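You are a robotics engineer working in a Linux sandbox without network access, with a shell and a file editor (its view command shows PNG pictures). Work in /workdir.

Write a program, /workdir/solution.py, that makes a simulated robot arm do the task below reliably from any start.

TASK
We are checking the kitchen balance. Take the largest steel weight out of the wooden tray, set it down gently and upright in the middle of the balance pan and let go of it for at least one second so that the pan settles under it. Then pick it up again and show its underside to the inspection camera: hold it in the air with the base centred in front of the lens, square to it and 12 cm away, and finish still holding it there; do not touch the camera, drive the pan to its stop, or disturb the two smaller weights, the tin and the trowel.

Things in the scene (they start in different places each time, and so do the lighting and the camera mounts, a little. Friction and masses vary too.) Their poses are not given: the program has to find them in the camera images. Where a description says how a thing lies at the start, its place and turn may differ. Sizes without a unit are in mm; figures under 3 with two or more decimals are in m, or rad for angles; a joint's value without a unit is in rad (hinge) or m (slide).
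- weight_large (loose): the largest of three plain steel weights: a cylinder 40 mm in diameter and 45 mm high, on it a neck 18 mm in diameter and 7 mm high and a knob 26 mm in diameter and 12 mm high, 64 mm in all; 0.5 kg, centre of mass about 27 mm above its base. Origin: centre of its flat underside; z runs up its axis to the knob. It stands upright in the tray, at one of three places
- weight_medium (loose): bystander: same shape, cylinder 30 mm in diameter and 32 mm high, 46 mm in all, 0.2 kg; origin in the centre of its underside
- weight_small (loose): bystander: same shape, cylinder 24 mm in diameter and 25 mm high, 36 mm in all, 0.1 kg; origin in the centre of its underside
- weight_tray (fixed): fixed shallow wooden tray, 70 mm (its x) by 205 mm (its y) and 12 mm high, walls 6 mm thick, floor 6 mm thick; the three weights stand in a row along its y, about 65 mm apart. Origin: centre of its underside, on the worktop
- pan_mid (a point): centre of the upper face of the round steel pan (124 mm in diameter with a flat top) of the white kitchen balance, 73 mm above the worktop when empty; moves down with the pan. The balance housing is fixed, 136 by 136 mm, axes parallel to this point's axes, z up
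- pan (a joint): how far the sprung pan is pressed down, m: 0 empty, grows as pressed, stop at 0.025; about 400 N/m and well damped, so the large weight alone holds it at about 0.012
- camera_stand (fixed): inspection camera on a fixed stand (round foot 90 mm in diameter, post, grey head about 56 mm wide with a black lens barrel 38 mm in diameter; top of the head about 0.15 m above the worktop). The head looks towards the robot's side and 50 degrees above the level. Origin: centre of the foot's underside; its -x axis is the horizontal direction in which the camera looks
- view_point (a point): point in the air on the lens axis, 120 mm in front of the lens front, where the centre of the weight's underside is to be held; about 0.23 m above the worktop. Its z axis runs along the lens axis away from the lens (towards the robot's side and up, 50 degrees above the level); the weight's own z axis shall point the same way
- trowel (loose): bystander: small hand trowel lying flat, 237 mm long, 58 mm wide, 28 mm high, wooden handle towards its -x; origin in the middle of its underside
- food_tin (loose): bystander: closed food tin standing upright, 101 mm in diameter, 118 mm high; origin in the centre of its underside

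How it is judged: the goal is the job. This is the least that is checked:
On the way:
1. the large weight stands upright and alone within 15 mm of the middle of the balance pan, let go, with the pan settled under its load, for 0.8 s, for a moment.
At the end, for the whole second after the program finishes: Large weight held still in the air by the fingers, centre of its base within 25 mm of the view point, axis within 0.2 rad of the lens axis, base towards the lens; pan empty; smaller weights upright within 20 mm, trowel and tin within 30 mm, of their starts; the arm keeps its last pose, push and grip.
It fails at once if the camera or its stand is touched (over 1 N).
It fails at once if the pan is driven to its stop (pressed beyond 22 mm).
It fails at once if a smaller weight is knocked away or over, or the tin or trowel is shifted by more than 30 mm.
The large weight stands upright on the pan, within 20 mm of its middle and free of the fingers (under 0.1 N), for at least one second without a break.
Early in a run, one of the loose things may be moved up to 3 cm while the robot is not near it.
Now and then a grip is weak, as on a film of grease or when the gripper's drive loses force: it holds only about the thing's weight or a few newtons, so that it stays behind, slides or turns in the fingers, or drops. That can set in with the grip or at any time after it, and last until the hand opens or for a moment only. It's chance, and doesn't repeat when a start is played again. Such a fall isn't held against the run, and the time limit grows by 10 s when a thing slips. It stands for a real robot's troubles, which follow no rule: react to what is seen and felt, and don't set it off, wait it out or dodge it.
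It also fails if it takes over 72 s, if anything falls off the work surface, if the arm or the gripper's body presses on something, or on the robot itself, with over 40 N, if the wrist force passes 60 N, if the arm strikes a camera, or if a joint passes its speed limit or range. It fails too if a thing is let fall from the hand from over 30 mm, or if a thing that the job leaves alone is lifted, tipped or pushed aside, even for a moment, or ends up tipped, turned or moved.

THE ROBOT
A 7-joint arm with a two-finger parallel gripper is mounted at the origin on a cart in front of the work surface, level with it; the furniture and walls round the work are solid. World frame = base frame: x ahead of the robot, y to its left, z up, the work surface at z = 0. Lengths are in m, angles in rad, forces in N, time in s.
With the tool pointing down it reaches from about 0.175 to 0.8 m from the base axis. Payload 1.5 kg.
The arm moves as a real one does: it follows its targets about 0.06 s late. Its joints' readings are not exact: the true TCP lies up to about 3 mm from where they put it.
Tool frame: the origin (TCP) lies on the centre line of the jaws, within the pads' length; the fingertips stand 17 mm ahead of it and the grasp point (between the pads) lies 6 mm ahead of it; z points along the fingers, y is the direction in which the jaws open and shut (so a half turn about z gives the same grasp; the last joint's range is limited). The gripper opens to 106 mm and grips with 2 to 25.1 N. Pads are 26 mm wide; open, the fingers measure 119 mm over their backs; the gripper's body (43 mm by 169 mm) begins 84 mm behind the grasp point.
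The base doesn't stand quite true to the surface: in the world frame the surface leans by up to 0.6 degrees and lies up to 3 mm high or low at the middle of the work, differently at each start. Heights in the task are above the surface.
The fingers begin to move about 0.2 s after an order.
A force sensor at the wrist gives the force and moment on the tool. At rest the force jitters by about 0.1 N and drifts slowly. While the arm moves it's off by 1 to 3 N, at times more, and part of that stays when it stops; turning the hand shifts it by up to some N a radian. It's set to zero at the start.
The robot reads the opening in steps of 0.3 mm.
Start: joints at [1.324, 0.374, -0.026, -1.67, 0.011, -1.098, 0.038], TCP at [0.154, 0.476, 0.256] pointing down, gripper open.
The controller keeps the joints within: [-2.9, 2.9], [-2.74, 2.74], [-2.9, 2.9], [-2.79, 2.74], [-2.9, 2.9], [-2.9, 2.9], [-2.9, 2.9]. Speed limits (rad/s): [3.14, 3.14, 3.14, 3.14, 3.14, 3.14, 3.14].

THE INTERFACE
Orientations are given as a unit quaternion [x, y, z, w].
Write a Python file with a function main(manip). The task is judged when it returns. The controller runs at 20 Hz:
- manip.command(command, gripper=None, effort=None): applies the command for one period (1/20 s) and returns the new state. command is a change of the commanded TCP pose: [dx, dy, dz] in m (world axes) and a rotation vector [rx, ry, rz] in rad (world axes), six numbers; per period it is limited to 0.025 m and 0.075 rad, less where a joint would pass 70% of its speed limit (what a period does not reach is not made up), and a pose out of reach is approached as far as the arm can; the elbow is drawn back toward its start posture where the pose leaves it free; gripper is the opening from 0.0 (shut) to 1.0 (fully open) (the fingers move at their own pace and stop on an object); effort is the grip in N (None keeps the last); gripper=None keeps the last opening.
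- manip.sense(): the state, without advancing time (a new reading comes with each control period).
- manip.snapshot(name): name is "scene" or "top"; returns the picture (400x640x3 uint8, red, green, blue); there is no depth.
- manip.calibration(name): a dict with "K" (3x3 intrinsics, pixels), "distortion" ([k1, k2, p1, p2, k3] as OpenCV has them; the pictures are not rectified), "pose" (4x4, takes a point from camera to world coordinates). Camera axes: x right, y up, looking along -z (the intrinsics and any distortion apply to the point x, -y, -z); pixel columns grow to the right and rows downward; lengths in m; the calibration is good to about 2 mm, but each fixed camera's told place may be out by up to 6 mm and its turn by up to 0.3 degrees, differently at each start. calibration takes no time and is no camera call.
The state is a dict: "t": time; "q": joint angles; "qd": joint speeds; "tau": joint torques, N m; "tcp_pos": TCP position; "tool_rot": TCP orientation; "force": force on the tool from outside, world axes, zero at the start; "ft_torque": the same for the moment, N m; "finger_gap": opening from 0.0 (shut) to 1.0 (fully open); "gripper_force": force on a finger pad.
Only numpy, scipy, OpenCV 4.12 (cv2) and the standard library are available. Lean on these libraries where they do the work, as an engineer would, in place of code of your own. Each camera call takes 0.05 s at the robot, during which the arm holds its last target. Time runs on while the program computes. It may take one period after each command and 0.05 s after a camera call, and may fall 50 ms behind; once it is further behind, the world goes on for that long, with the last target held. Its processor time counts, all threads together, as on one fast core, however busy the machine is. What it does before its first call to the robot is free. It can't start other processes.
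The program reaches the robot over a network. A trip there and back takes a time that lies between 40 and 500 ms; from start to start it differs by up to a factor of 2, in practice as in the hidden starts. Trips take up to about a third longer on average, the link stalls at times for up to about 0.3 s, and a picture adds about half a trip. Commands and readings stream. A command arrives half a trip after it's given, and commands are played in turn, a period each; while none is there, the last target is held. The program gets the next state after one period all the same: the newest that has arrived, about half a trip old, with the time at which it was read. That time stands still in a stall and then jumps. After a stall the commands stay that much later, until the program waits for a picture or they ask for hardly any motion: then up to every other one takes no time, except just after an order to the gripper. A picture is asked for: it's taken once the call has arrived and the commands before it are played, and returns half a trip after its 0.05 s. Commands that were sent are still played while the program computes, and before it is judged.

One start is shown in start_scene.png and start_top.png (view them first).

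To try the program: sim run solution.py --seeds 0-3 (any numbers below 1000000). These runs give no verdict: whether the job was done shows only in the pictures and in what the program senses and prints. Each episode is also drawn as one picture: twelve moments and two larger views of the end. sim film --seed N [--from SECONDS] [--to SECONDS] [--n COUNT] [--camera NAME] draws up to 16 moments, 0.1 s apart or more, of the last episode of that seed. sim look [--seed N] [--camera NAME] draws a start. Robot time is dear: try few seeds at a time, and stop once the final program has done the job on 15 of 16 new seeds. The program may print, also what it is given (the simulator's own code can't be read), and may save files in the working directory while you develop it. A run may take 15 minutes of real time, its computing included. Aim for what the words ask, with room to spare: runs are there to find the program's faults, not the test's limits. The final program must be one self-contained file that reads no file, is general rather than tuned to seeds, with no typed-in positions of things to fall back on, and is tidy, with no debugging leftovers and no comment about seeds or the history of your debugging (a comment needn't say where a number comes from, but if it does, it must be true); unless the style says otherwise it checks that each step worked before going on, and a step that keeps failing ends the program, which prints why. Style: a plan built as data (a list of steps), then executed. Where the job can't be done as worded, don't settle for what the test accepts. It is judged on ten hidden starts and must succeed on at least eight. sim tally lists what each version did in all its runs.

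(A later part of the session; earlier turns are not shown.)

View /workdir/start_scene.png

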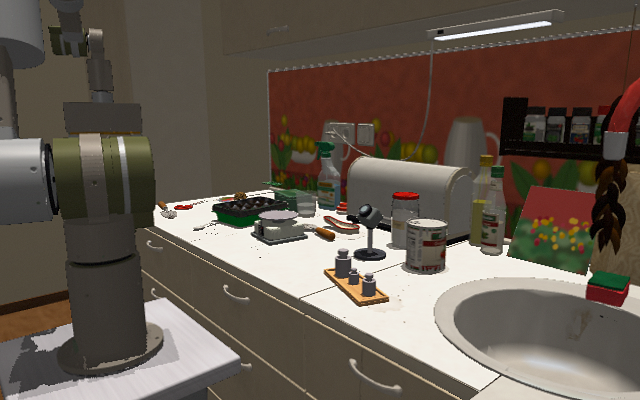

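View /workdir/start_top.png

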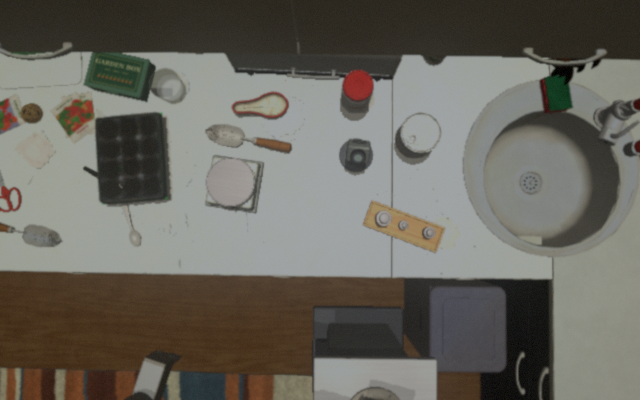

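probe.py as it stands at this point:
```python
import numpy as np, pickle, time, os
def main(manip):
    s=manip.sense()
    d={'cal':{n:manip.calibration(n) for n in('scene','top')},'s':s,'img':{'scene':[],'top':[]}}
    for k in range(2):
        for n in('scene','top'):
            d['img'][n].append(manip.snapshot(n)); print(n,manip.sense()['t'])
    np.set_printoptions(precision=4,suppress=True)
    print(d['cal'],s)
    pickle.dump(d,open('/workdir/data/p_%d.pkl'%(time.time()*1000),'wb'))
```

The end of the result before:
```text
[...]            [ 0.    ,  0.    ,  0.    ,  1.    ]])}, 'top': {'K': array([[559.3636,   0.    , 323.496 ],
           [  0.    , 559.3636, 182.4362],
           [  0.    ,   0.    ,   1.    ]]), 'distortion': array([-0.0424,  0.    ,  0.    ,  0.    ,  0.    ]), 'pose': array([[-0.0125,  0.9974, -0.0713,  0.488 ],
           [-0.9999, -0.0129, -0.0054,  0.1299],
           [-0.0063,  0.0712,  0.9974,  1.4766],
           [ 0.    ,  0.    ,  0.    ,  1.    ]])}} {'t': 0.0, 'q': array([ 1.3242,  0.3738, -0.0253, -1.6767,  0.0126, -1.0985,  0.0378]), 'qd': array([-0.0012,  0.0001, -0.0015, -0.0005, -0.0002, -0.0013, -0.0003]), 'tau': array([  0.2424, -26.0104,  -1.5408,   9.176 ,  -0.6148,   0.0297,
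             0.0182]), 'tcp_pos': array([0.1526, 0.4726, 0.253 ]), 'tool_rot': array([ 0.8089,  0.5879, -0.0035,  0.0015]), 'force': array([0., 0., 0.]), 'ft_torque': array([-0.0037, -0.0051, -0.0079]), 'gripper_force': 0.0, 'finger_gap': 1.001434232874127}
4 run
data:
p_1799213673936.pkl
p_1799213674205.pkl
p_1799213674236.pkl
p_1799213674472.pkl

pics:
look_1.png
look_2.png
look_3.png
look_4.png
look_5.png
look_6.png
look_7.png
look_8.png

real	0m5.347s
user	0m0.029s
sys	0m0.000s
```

```bash
cd /workdir; cat > dev.py <<'E'
import numpy as np, cv2, pickle, glob
def load():
    return [pickle.load(open(f,'rb')) for f in sorted(glob.glob('/workdir/data/p_*.pkl'))]
E
python3 -c "
from dev import *
D=load()
for i,d in enumerate(D):
    print(d['cal']['top']['pose'][:3,3])
    t=d['img']['top'];s=d['img']['scene']
    print(np.std(t[0].astype(float)-t[1]),np.std(s[0].astype(float)-s[1]))
    a=cv2.resize(t[0][100:280,170:470,::-1],None,fx=5,fy=5,interpolation=cv2.INTER_CUBIC)
    b=cv2.resize(s[0][180:320,200:500,::-1],None,fx=5,fy=5,interpolation=cv2.INTER_CUBIC)
    cv2.imwrite(f'z{i}.png',np.vstack([a,b]))
"
```

View /workdir/z0.png

View /workdir/z1.png

View /workdir/z2.png

View /workdir/z3.png

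```text
[0.48476857 0.12425721 1.48418444]
2.109074156864085 1.630862622873928
[0.50158624 0.14462806 1.46338975]
2.019197408602342 1.5517474380875453
[0.51316855 0.14288006 1.45672081]
2.1405628578168185 1.7119048447823992
[0.48795568 0.1298756  1.47657736]
2.1223708719391046 1.6087904081863065
```

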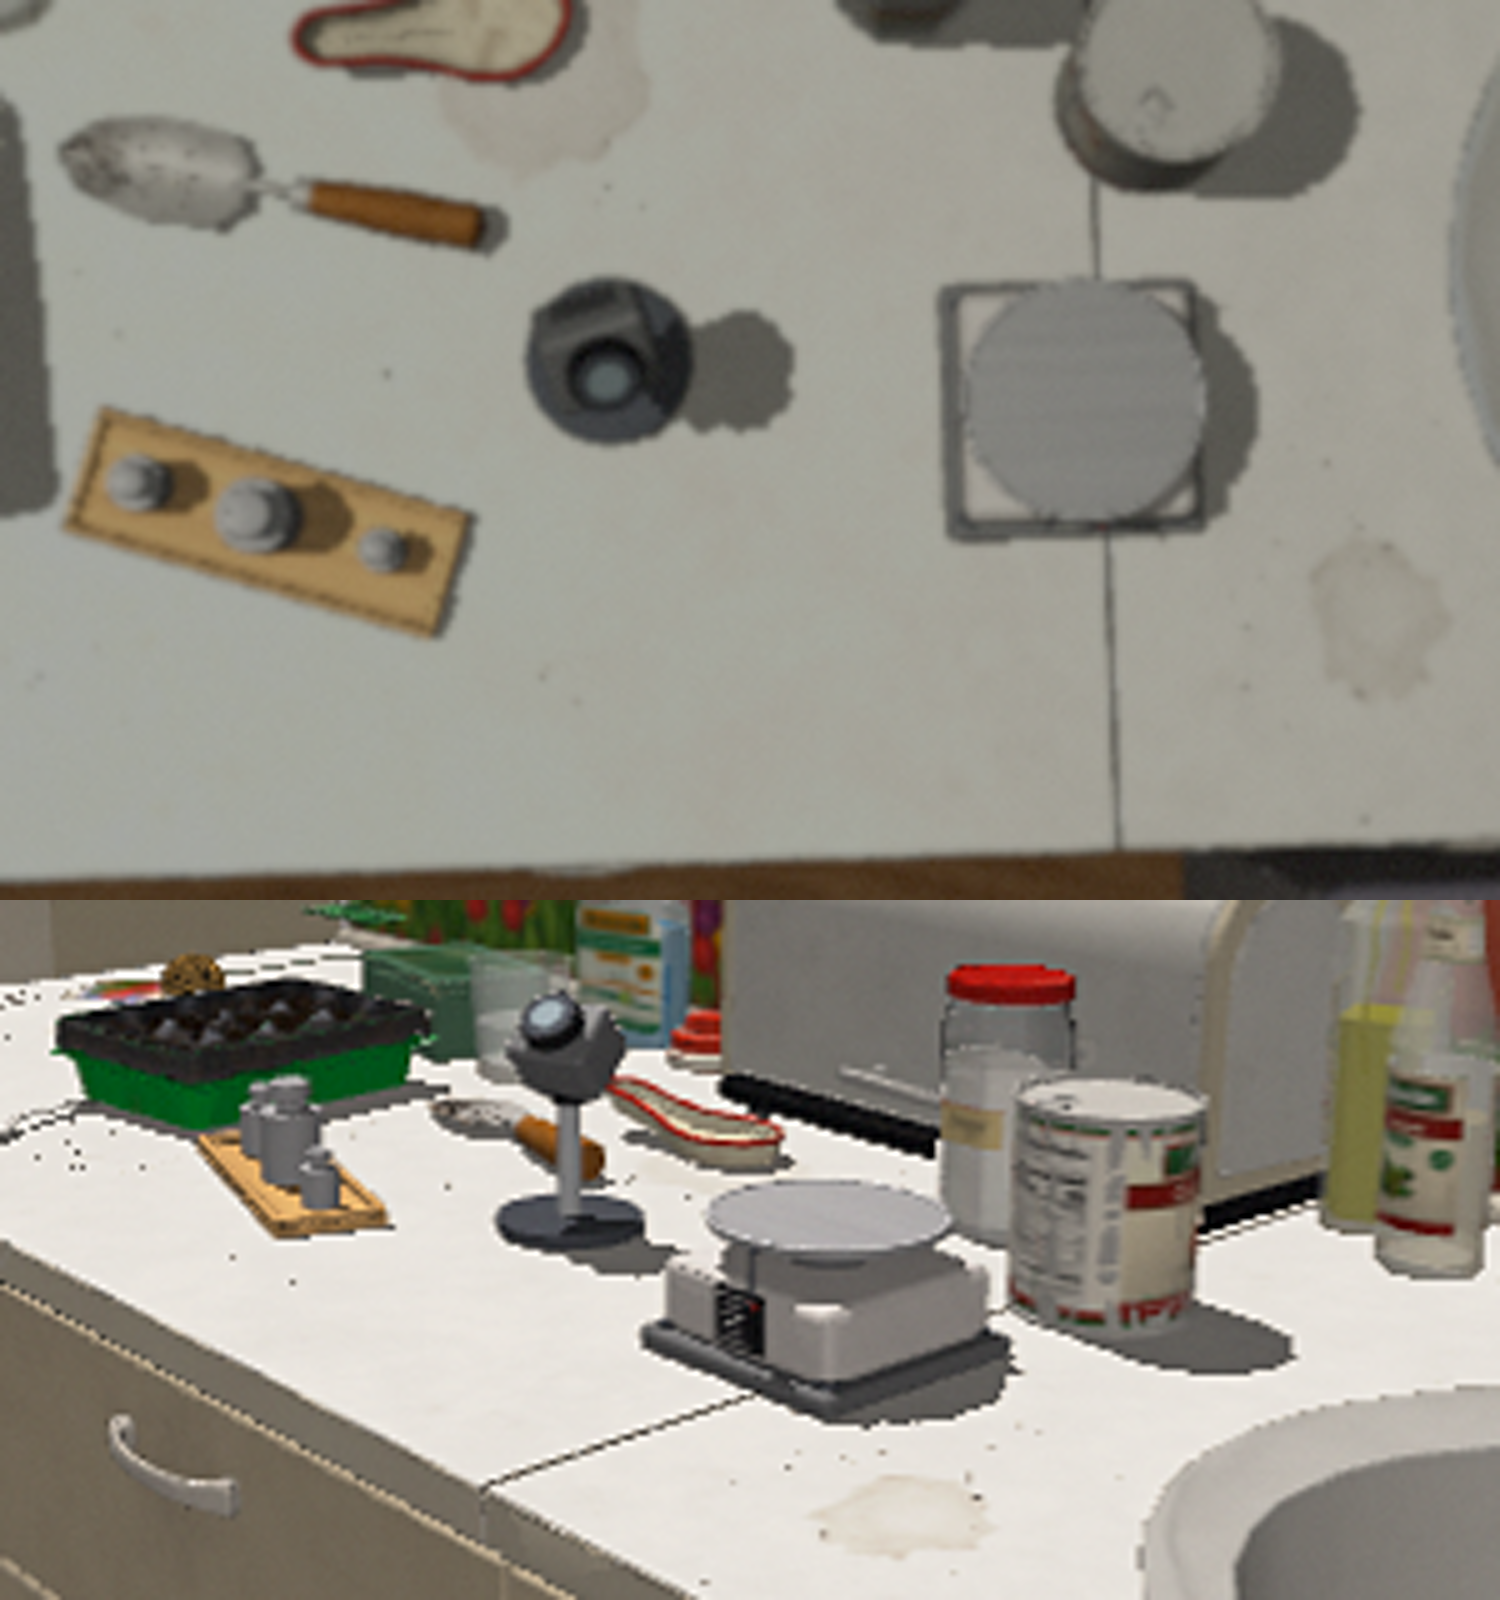

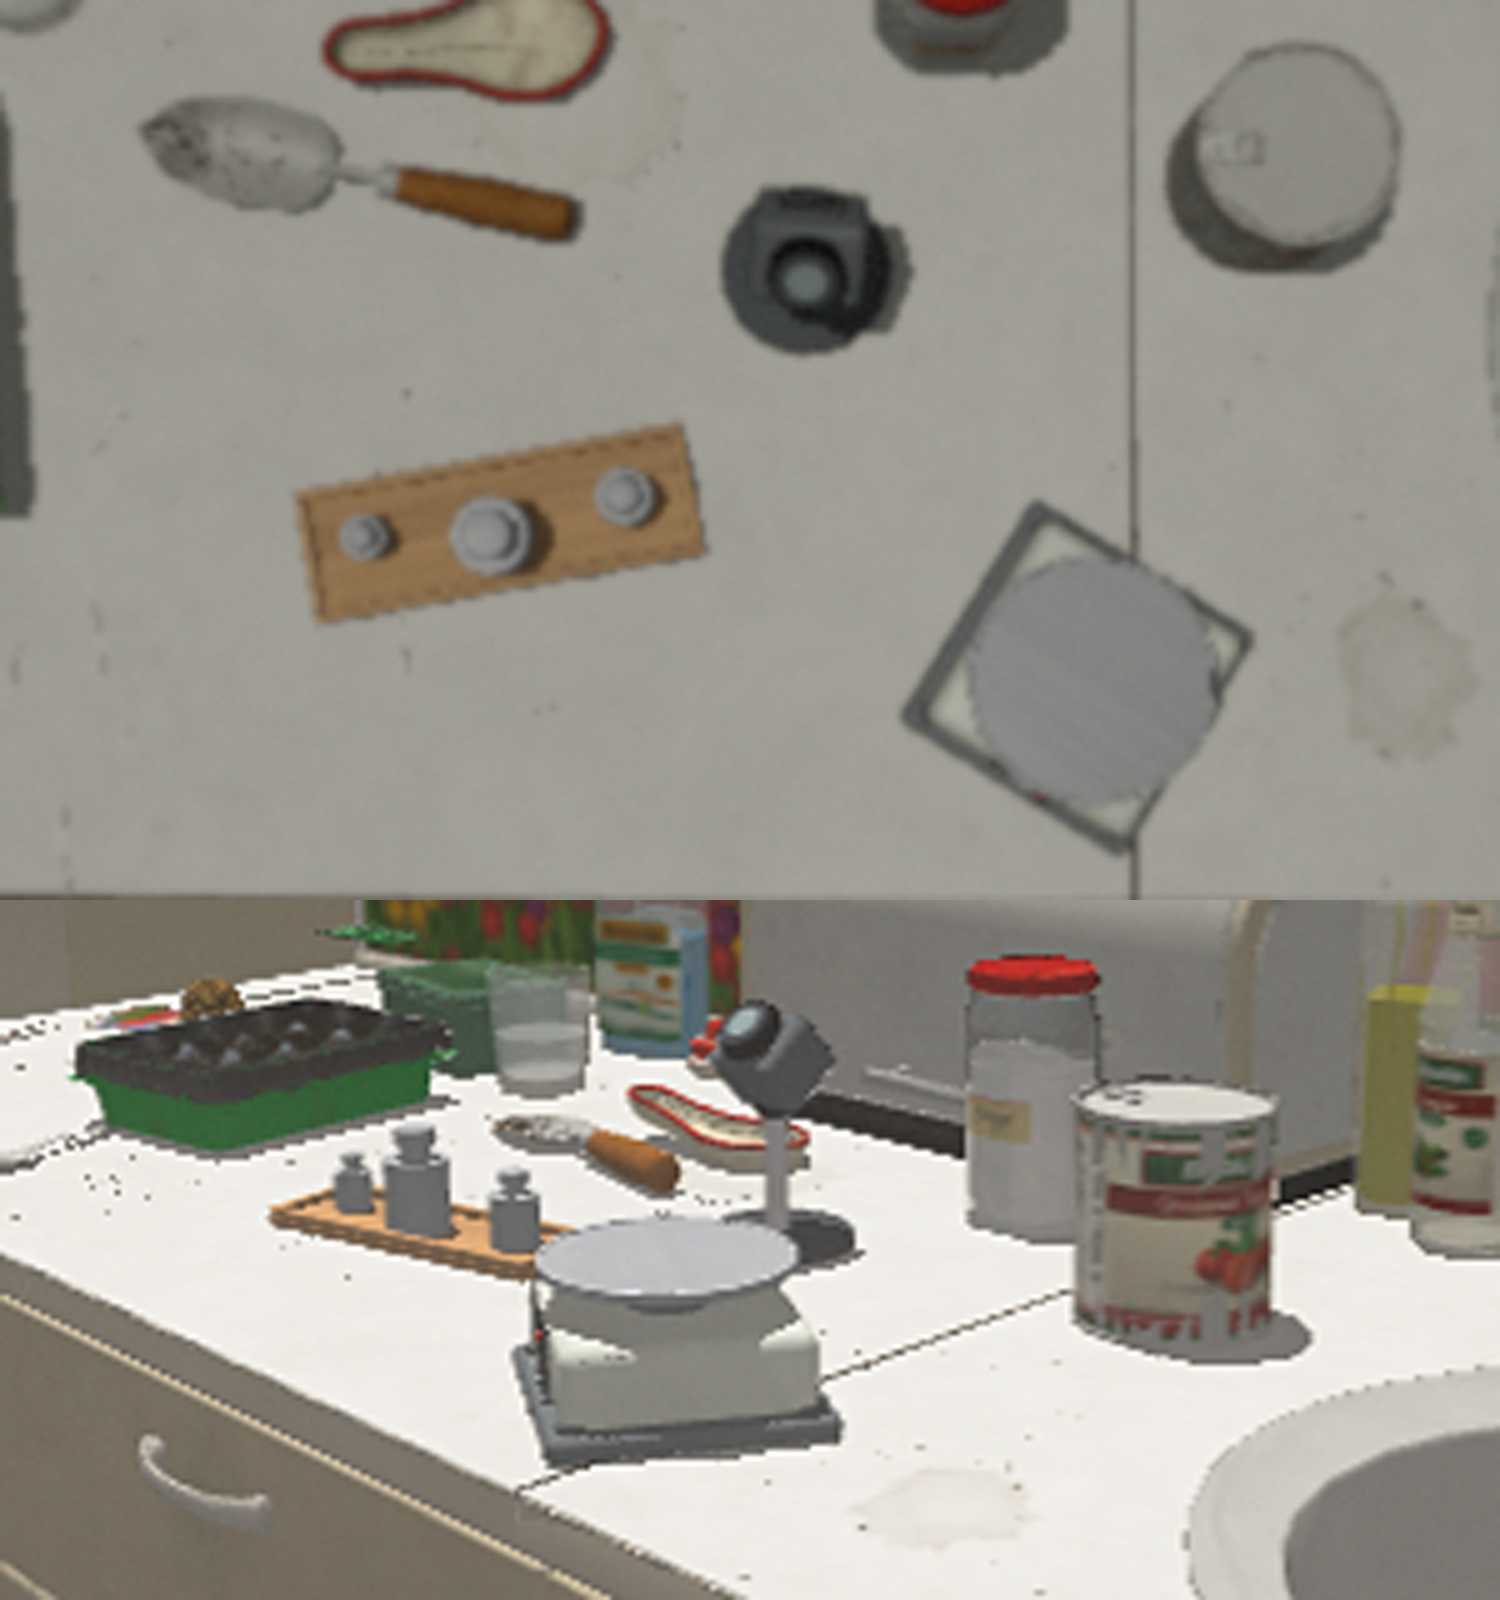

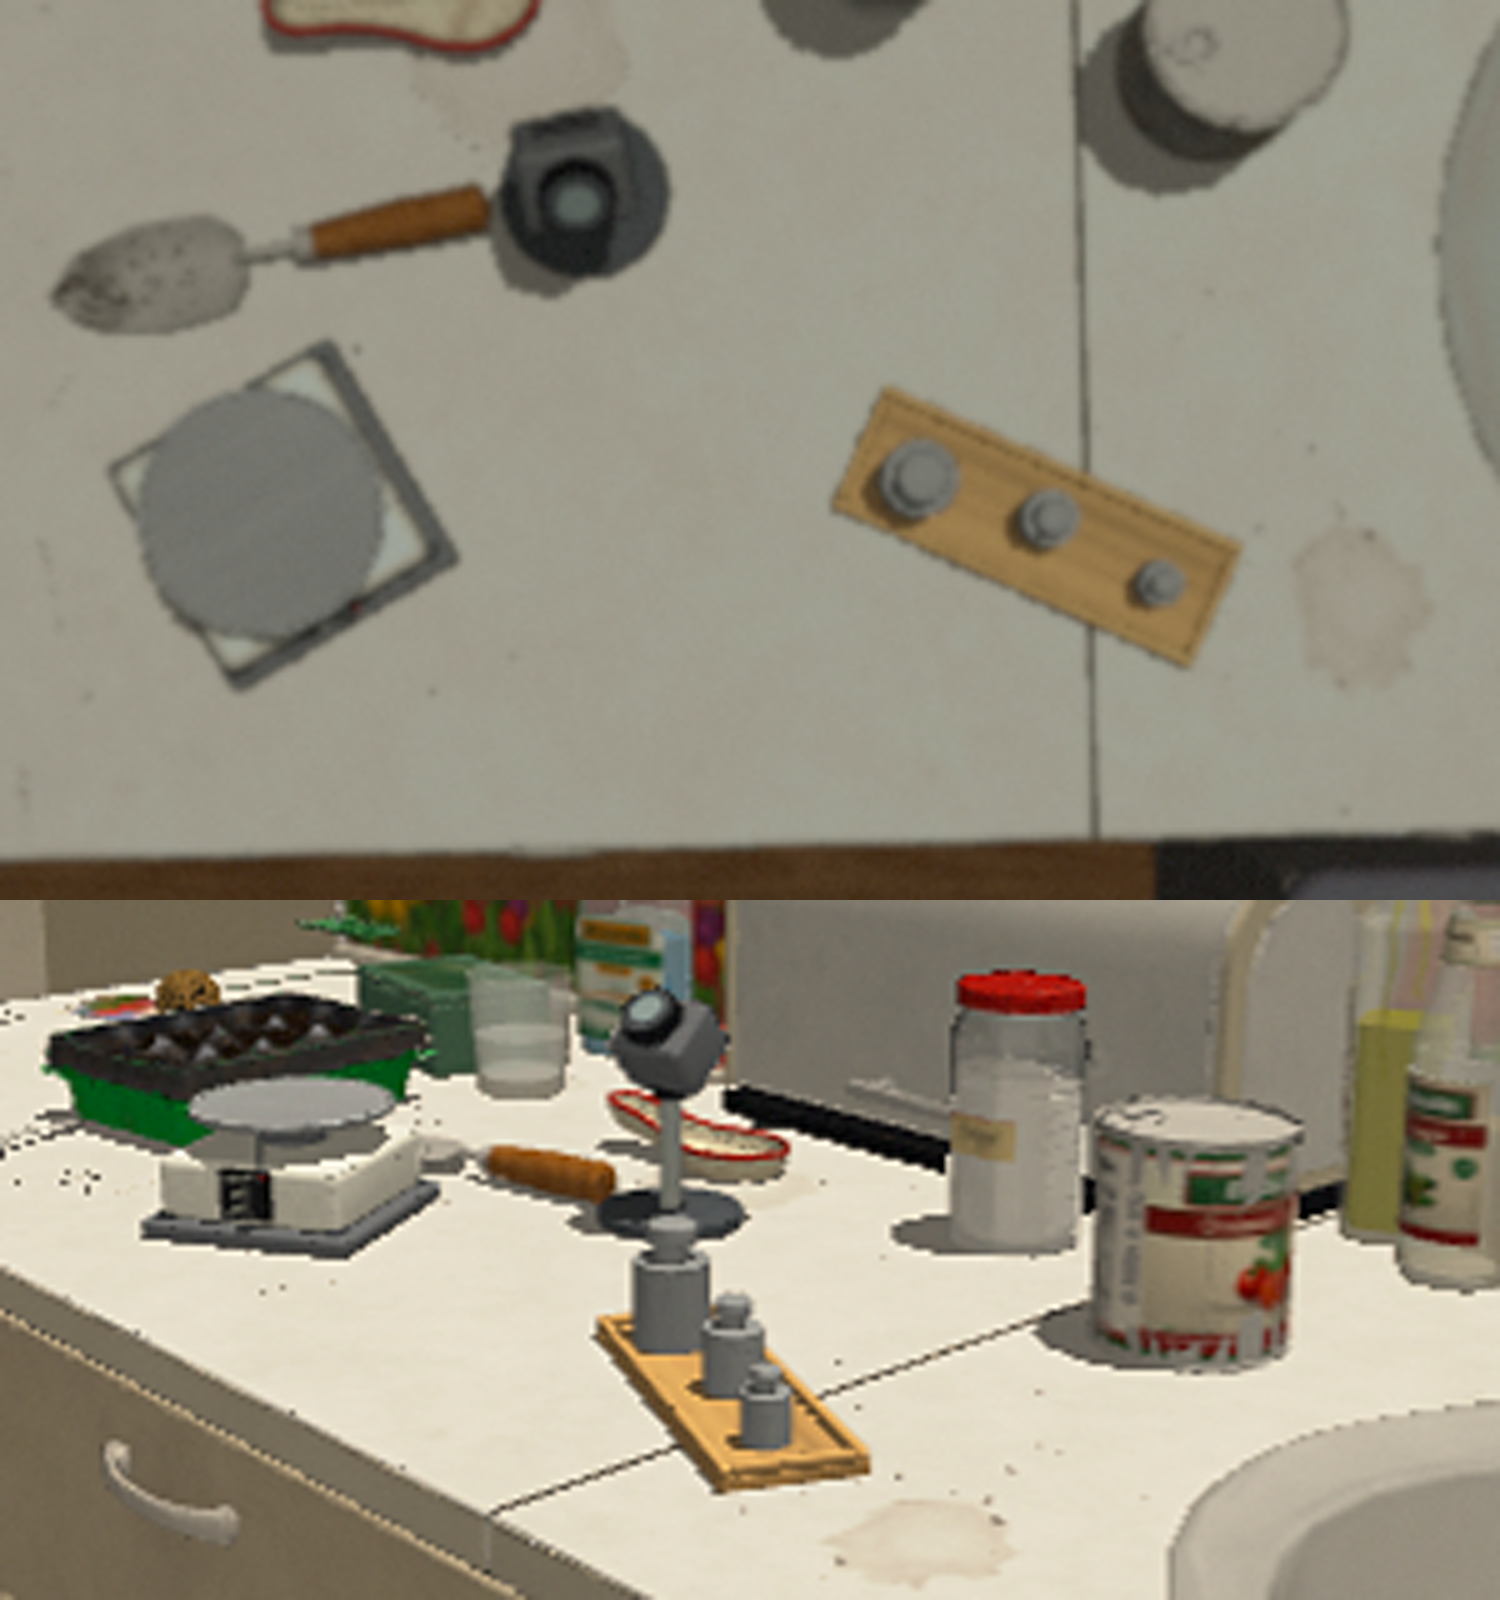

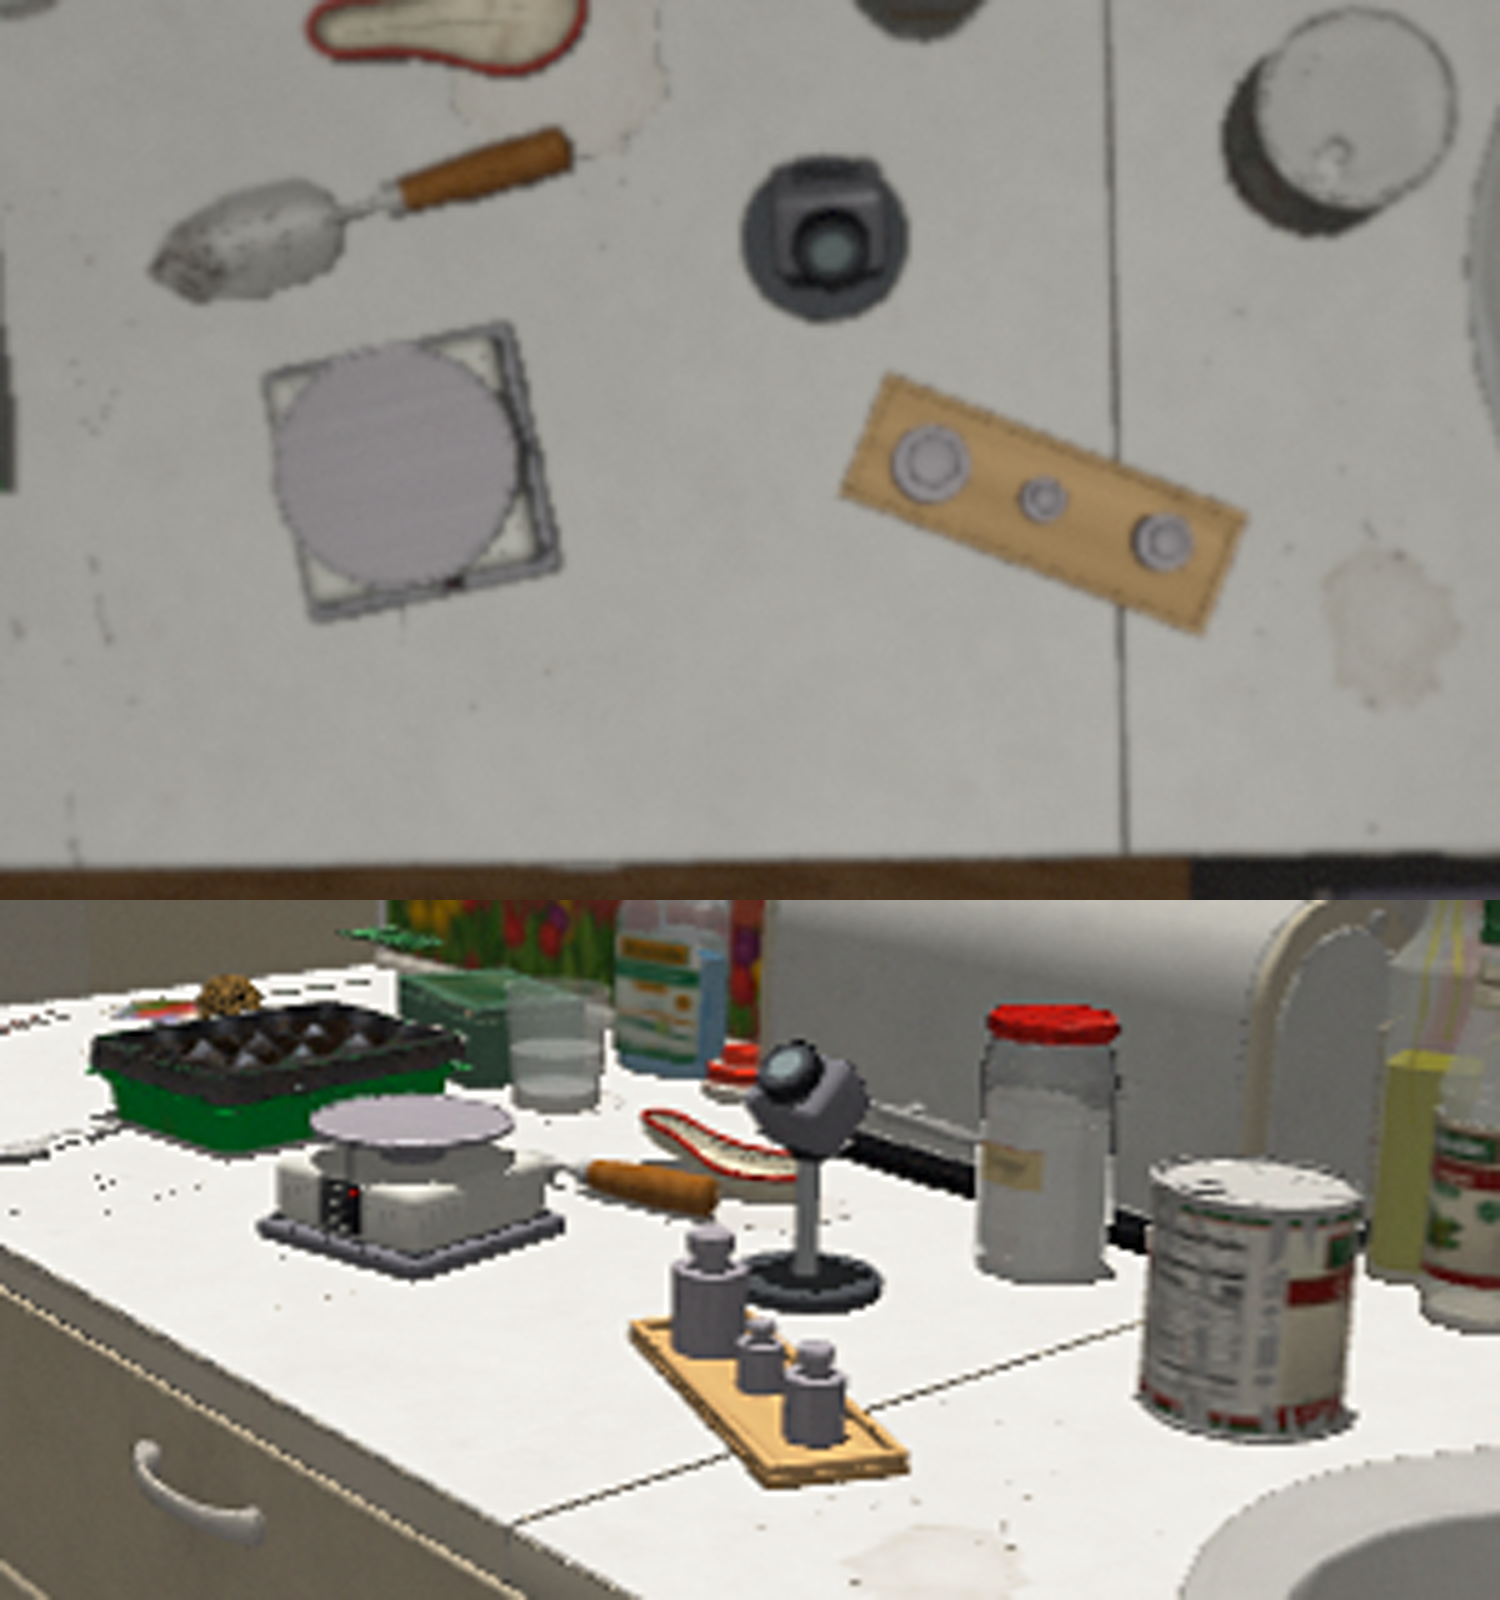

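```bash
cd /workdir; cat > probe2.py <<'E'
import numpy as np, pickle, time
from scipy.spatial.transform import Rotation as R
def main(m):
    s=m.sense(); log=[]; shots=[]
    cur=[np.array(s['tcp_pos']),R.from_quat(s['tool_rot'])]
    def step(d=np.zeros(6),**k):
        s=m.command(d,**k); log.append((s,cur[0].copy(),cur[1].as_quat())); return s
    def wait(n,**k):
        for i in range(n): step(**k)
    def move(p,r,T):
        p0,r0=cur; n=int(T*20); rv=(r*r0.inv()).as_rotvec(); u0=0
        for i in range(1,n+1):
            x=i/n;u=x**3*(10-15*x+6*x*x)
            cur[0]=p0+(p-p0)*u;cur[1]=R.from_rotvec(rv*u)*r0
            step(np.r_[(p-p0)*(u-u0),rv*(u-u0)]);u0=u
        wait(10)
    def shot():
        shots.append((m.snapshot('top'),m.snapshot('scene'),m.sense()))
    down=lambda a:R.from_euler('z',a)*R.from_matrix([[0,1,0],[1,0,0],[0,0,-1]])
    shot()
    move(np.array([.40,.2,.25]),down(0),2);
    move(np.array([.40,.0,.12]),down(0),1.5);shot()
    wait(25,gripper=0.0);shot()
    move(np.array([.40,.0,.12]),down(-np.pi/2),2);shot()
    wait(25,gripper=1.0);shot()
    move(np.array([.42,.0,.2]),R.from_euler('y',-.7)*down(-np.pi/2),2);shot()
    move(np.array([.45,.0,.26]),R.from_euler('y',-.7)*down(0),2.5);shot()
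    pickle.dump(dict(cal={n:m.calibration(n) for n in('scene','top')},log=log,shots=shots),open('/workdir/data/h.pkl','wb'))
    np.set_printoptions(precision=4,suppress=True,linewidth=200)
    for a,b,s in shots: print(s['t'],s['q'],s['tcp_pos'],s['force'],s['ft_torque'],s['finger_gap'],s['gripper_force'])
E
sim run probe2.py --seeds 2; python3 -c "
import pickle,cv2,numpy as np
d=pickle.load(open('data/h.pkl','rb'))
rows=[np.hstack([cv2.resize(a[100:340,230:470,::-1],None,fx=2.5,fy=2.5,interpolation=cv2.INTER_CUBIC),cv2.resize(b[70:310,190:430,::-1],None,fx=2.5,fy=2.5,interpolation=cv2.INTER_CUBIC)]) for a,b,s in d['shots'][1:]]
cv2.imwrite('a.png',np.vstack(rows[:3]));cv2.imwrite('b.png',np.vstack(rows[3:]))"; sim run probe.py --seeds 4-15 | grep ^seed
```

View /workdir/a.png

View /workdir/b.png

```text
seed 2: ran (18.28 s)
  peaks (forces smoothed over 0.04 s; joint_speed as a share of its limit): {'wrist_N': 0.58, 'joint_speed': 0.4}
  printed:
    0.2583 [ 1.3244  0.3738 -0.0252 -1.6768  0.0127 -1.0984  0.0378] [0.1524 0.4727 0.253 ] [ 0.0364 -0.2149 -0.114 ] [0.0087 0.0035 0.0044] 1.001434232874127 0.0
    5.0417 [ 0.1855  0.4324 -0.158  -2.0628  0.1207 -0.6527 -1.6247] [0.4019 0.0029 0.1225] [0.2564 0.1691 0.0647] [-0.0136  0.0205  0.0131] 1.001434232874127 0.0
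    6.575 [ 0.1738  0.428  -0.1429 -2.0671  0.1096 -0.6511 -1.6141] [0.4019 0.0028 0.1225] [0.2385 0.0367 0.1232] [-0.0224  0.0073  0.0001] 0.0031892809964144176 0.0
    9.3583 [ 0.3556  0.5038 -0.3773 -2.0062  0.286  -0.6743 -0.2023] [0.4019 0.0028 0.1226] [-0.4524 -0.555   0.0688] [ 0.0236  0.0236 -0.0187] 0.0031892809964144176 0.0
    10.8833 [ 0.2921  0.4715 -0.2893 -2.0312  0.21   -0.6592 -0.1327] [0.4018 0.0028 0.1225] [-0.893  -0.7746 -0.0444] [ 0.0037  0.0047 -0.0002] 1.001434232874127 0.0
    13.675 [ 0.3593  0.1549 -0.259  -2.4486  0.2387  0.1644 -0.1311] [0.4218 0.0028 0.2024] [-0.7552 -0.4858 -0.0981] [ 0.0168  0.3795 -0.0256] 1.001434232874127 0.0
    16.9583 [ 0.6158  0.1215 -0.5237 -2.2901 -0.1631 -0.0479 -1.2958] [0.4519 0.0029 0.2625] [-0.2975  0.0418  0.1667] [-0.0096  0.3815 -0.0072] 1.001434232874127 0.0
seed 2 drawn, picture: /workdir/pics/film_5_2.png
1 run
seed 4: ran (1.81 s)
seed 5: ran (1.81 s)
seed 6: ran (1.97 s)
seed 7: ran (1.77 s)
seed 8: ran (1.9 s)
seed 9: ran (1.92 s)
seed 10: ran (1.9 s)
seed 11: ran (1.82 s)
seed 12: ran (1.82 s)
seed 13: ran (1.97 s)
seed 14: ran (1.94 s)
seed 15: ran (1.97 s)
```

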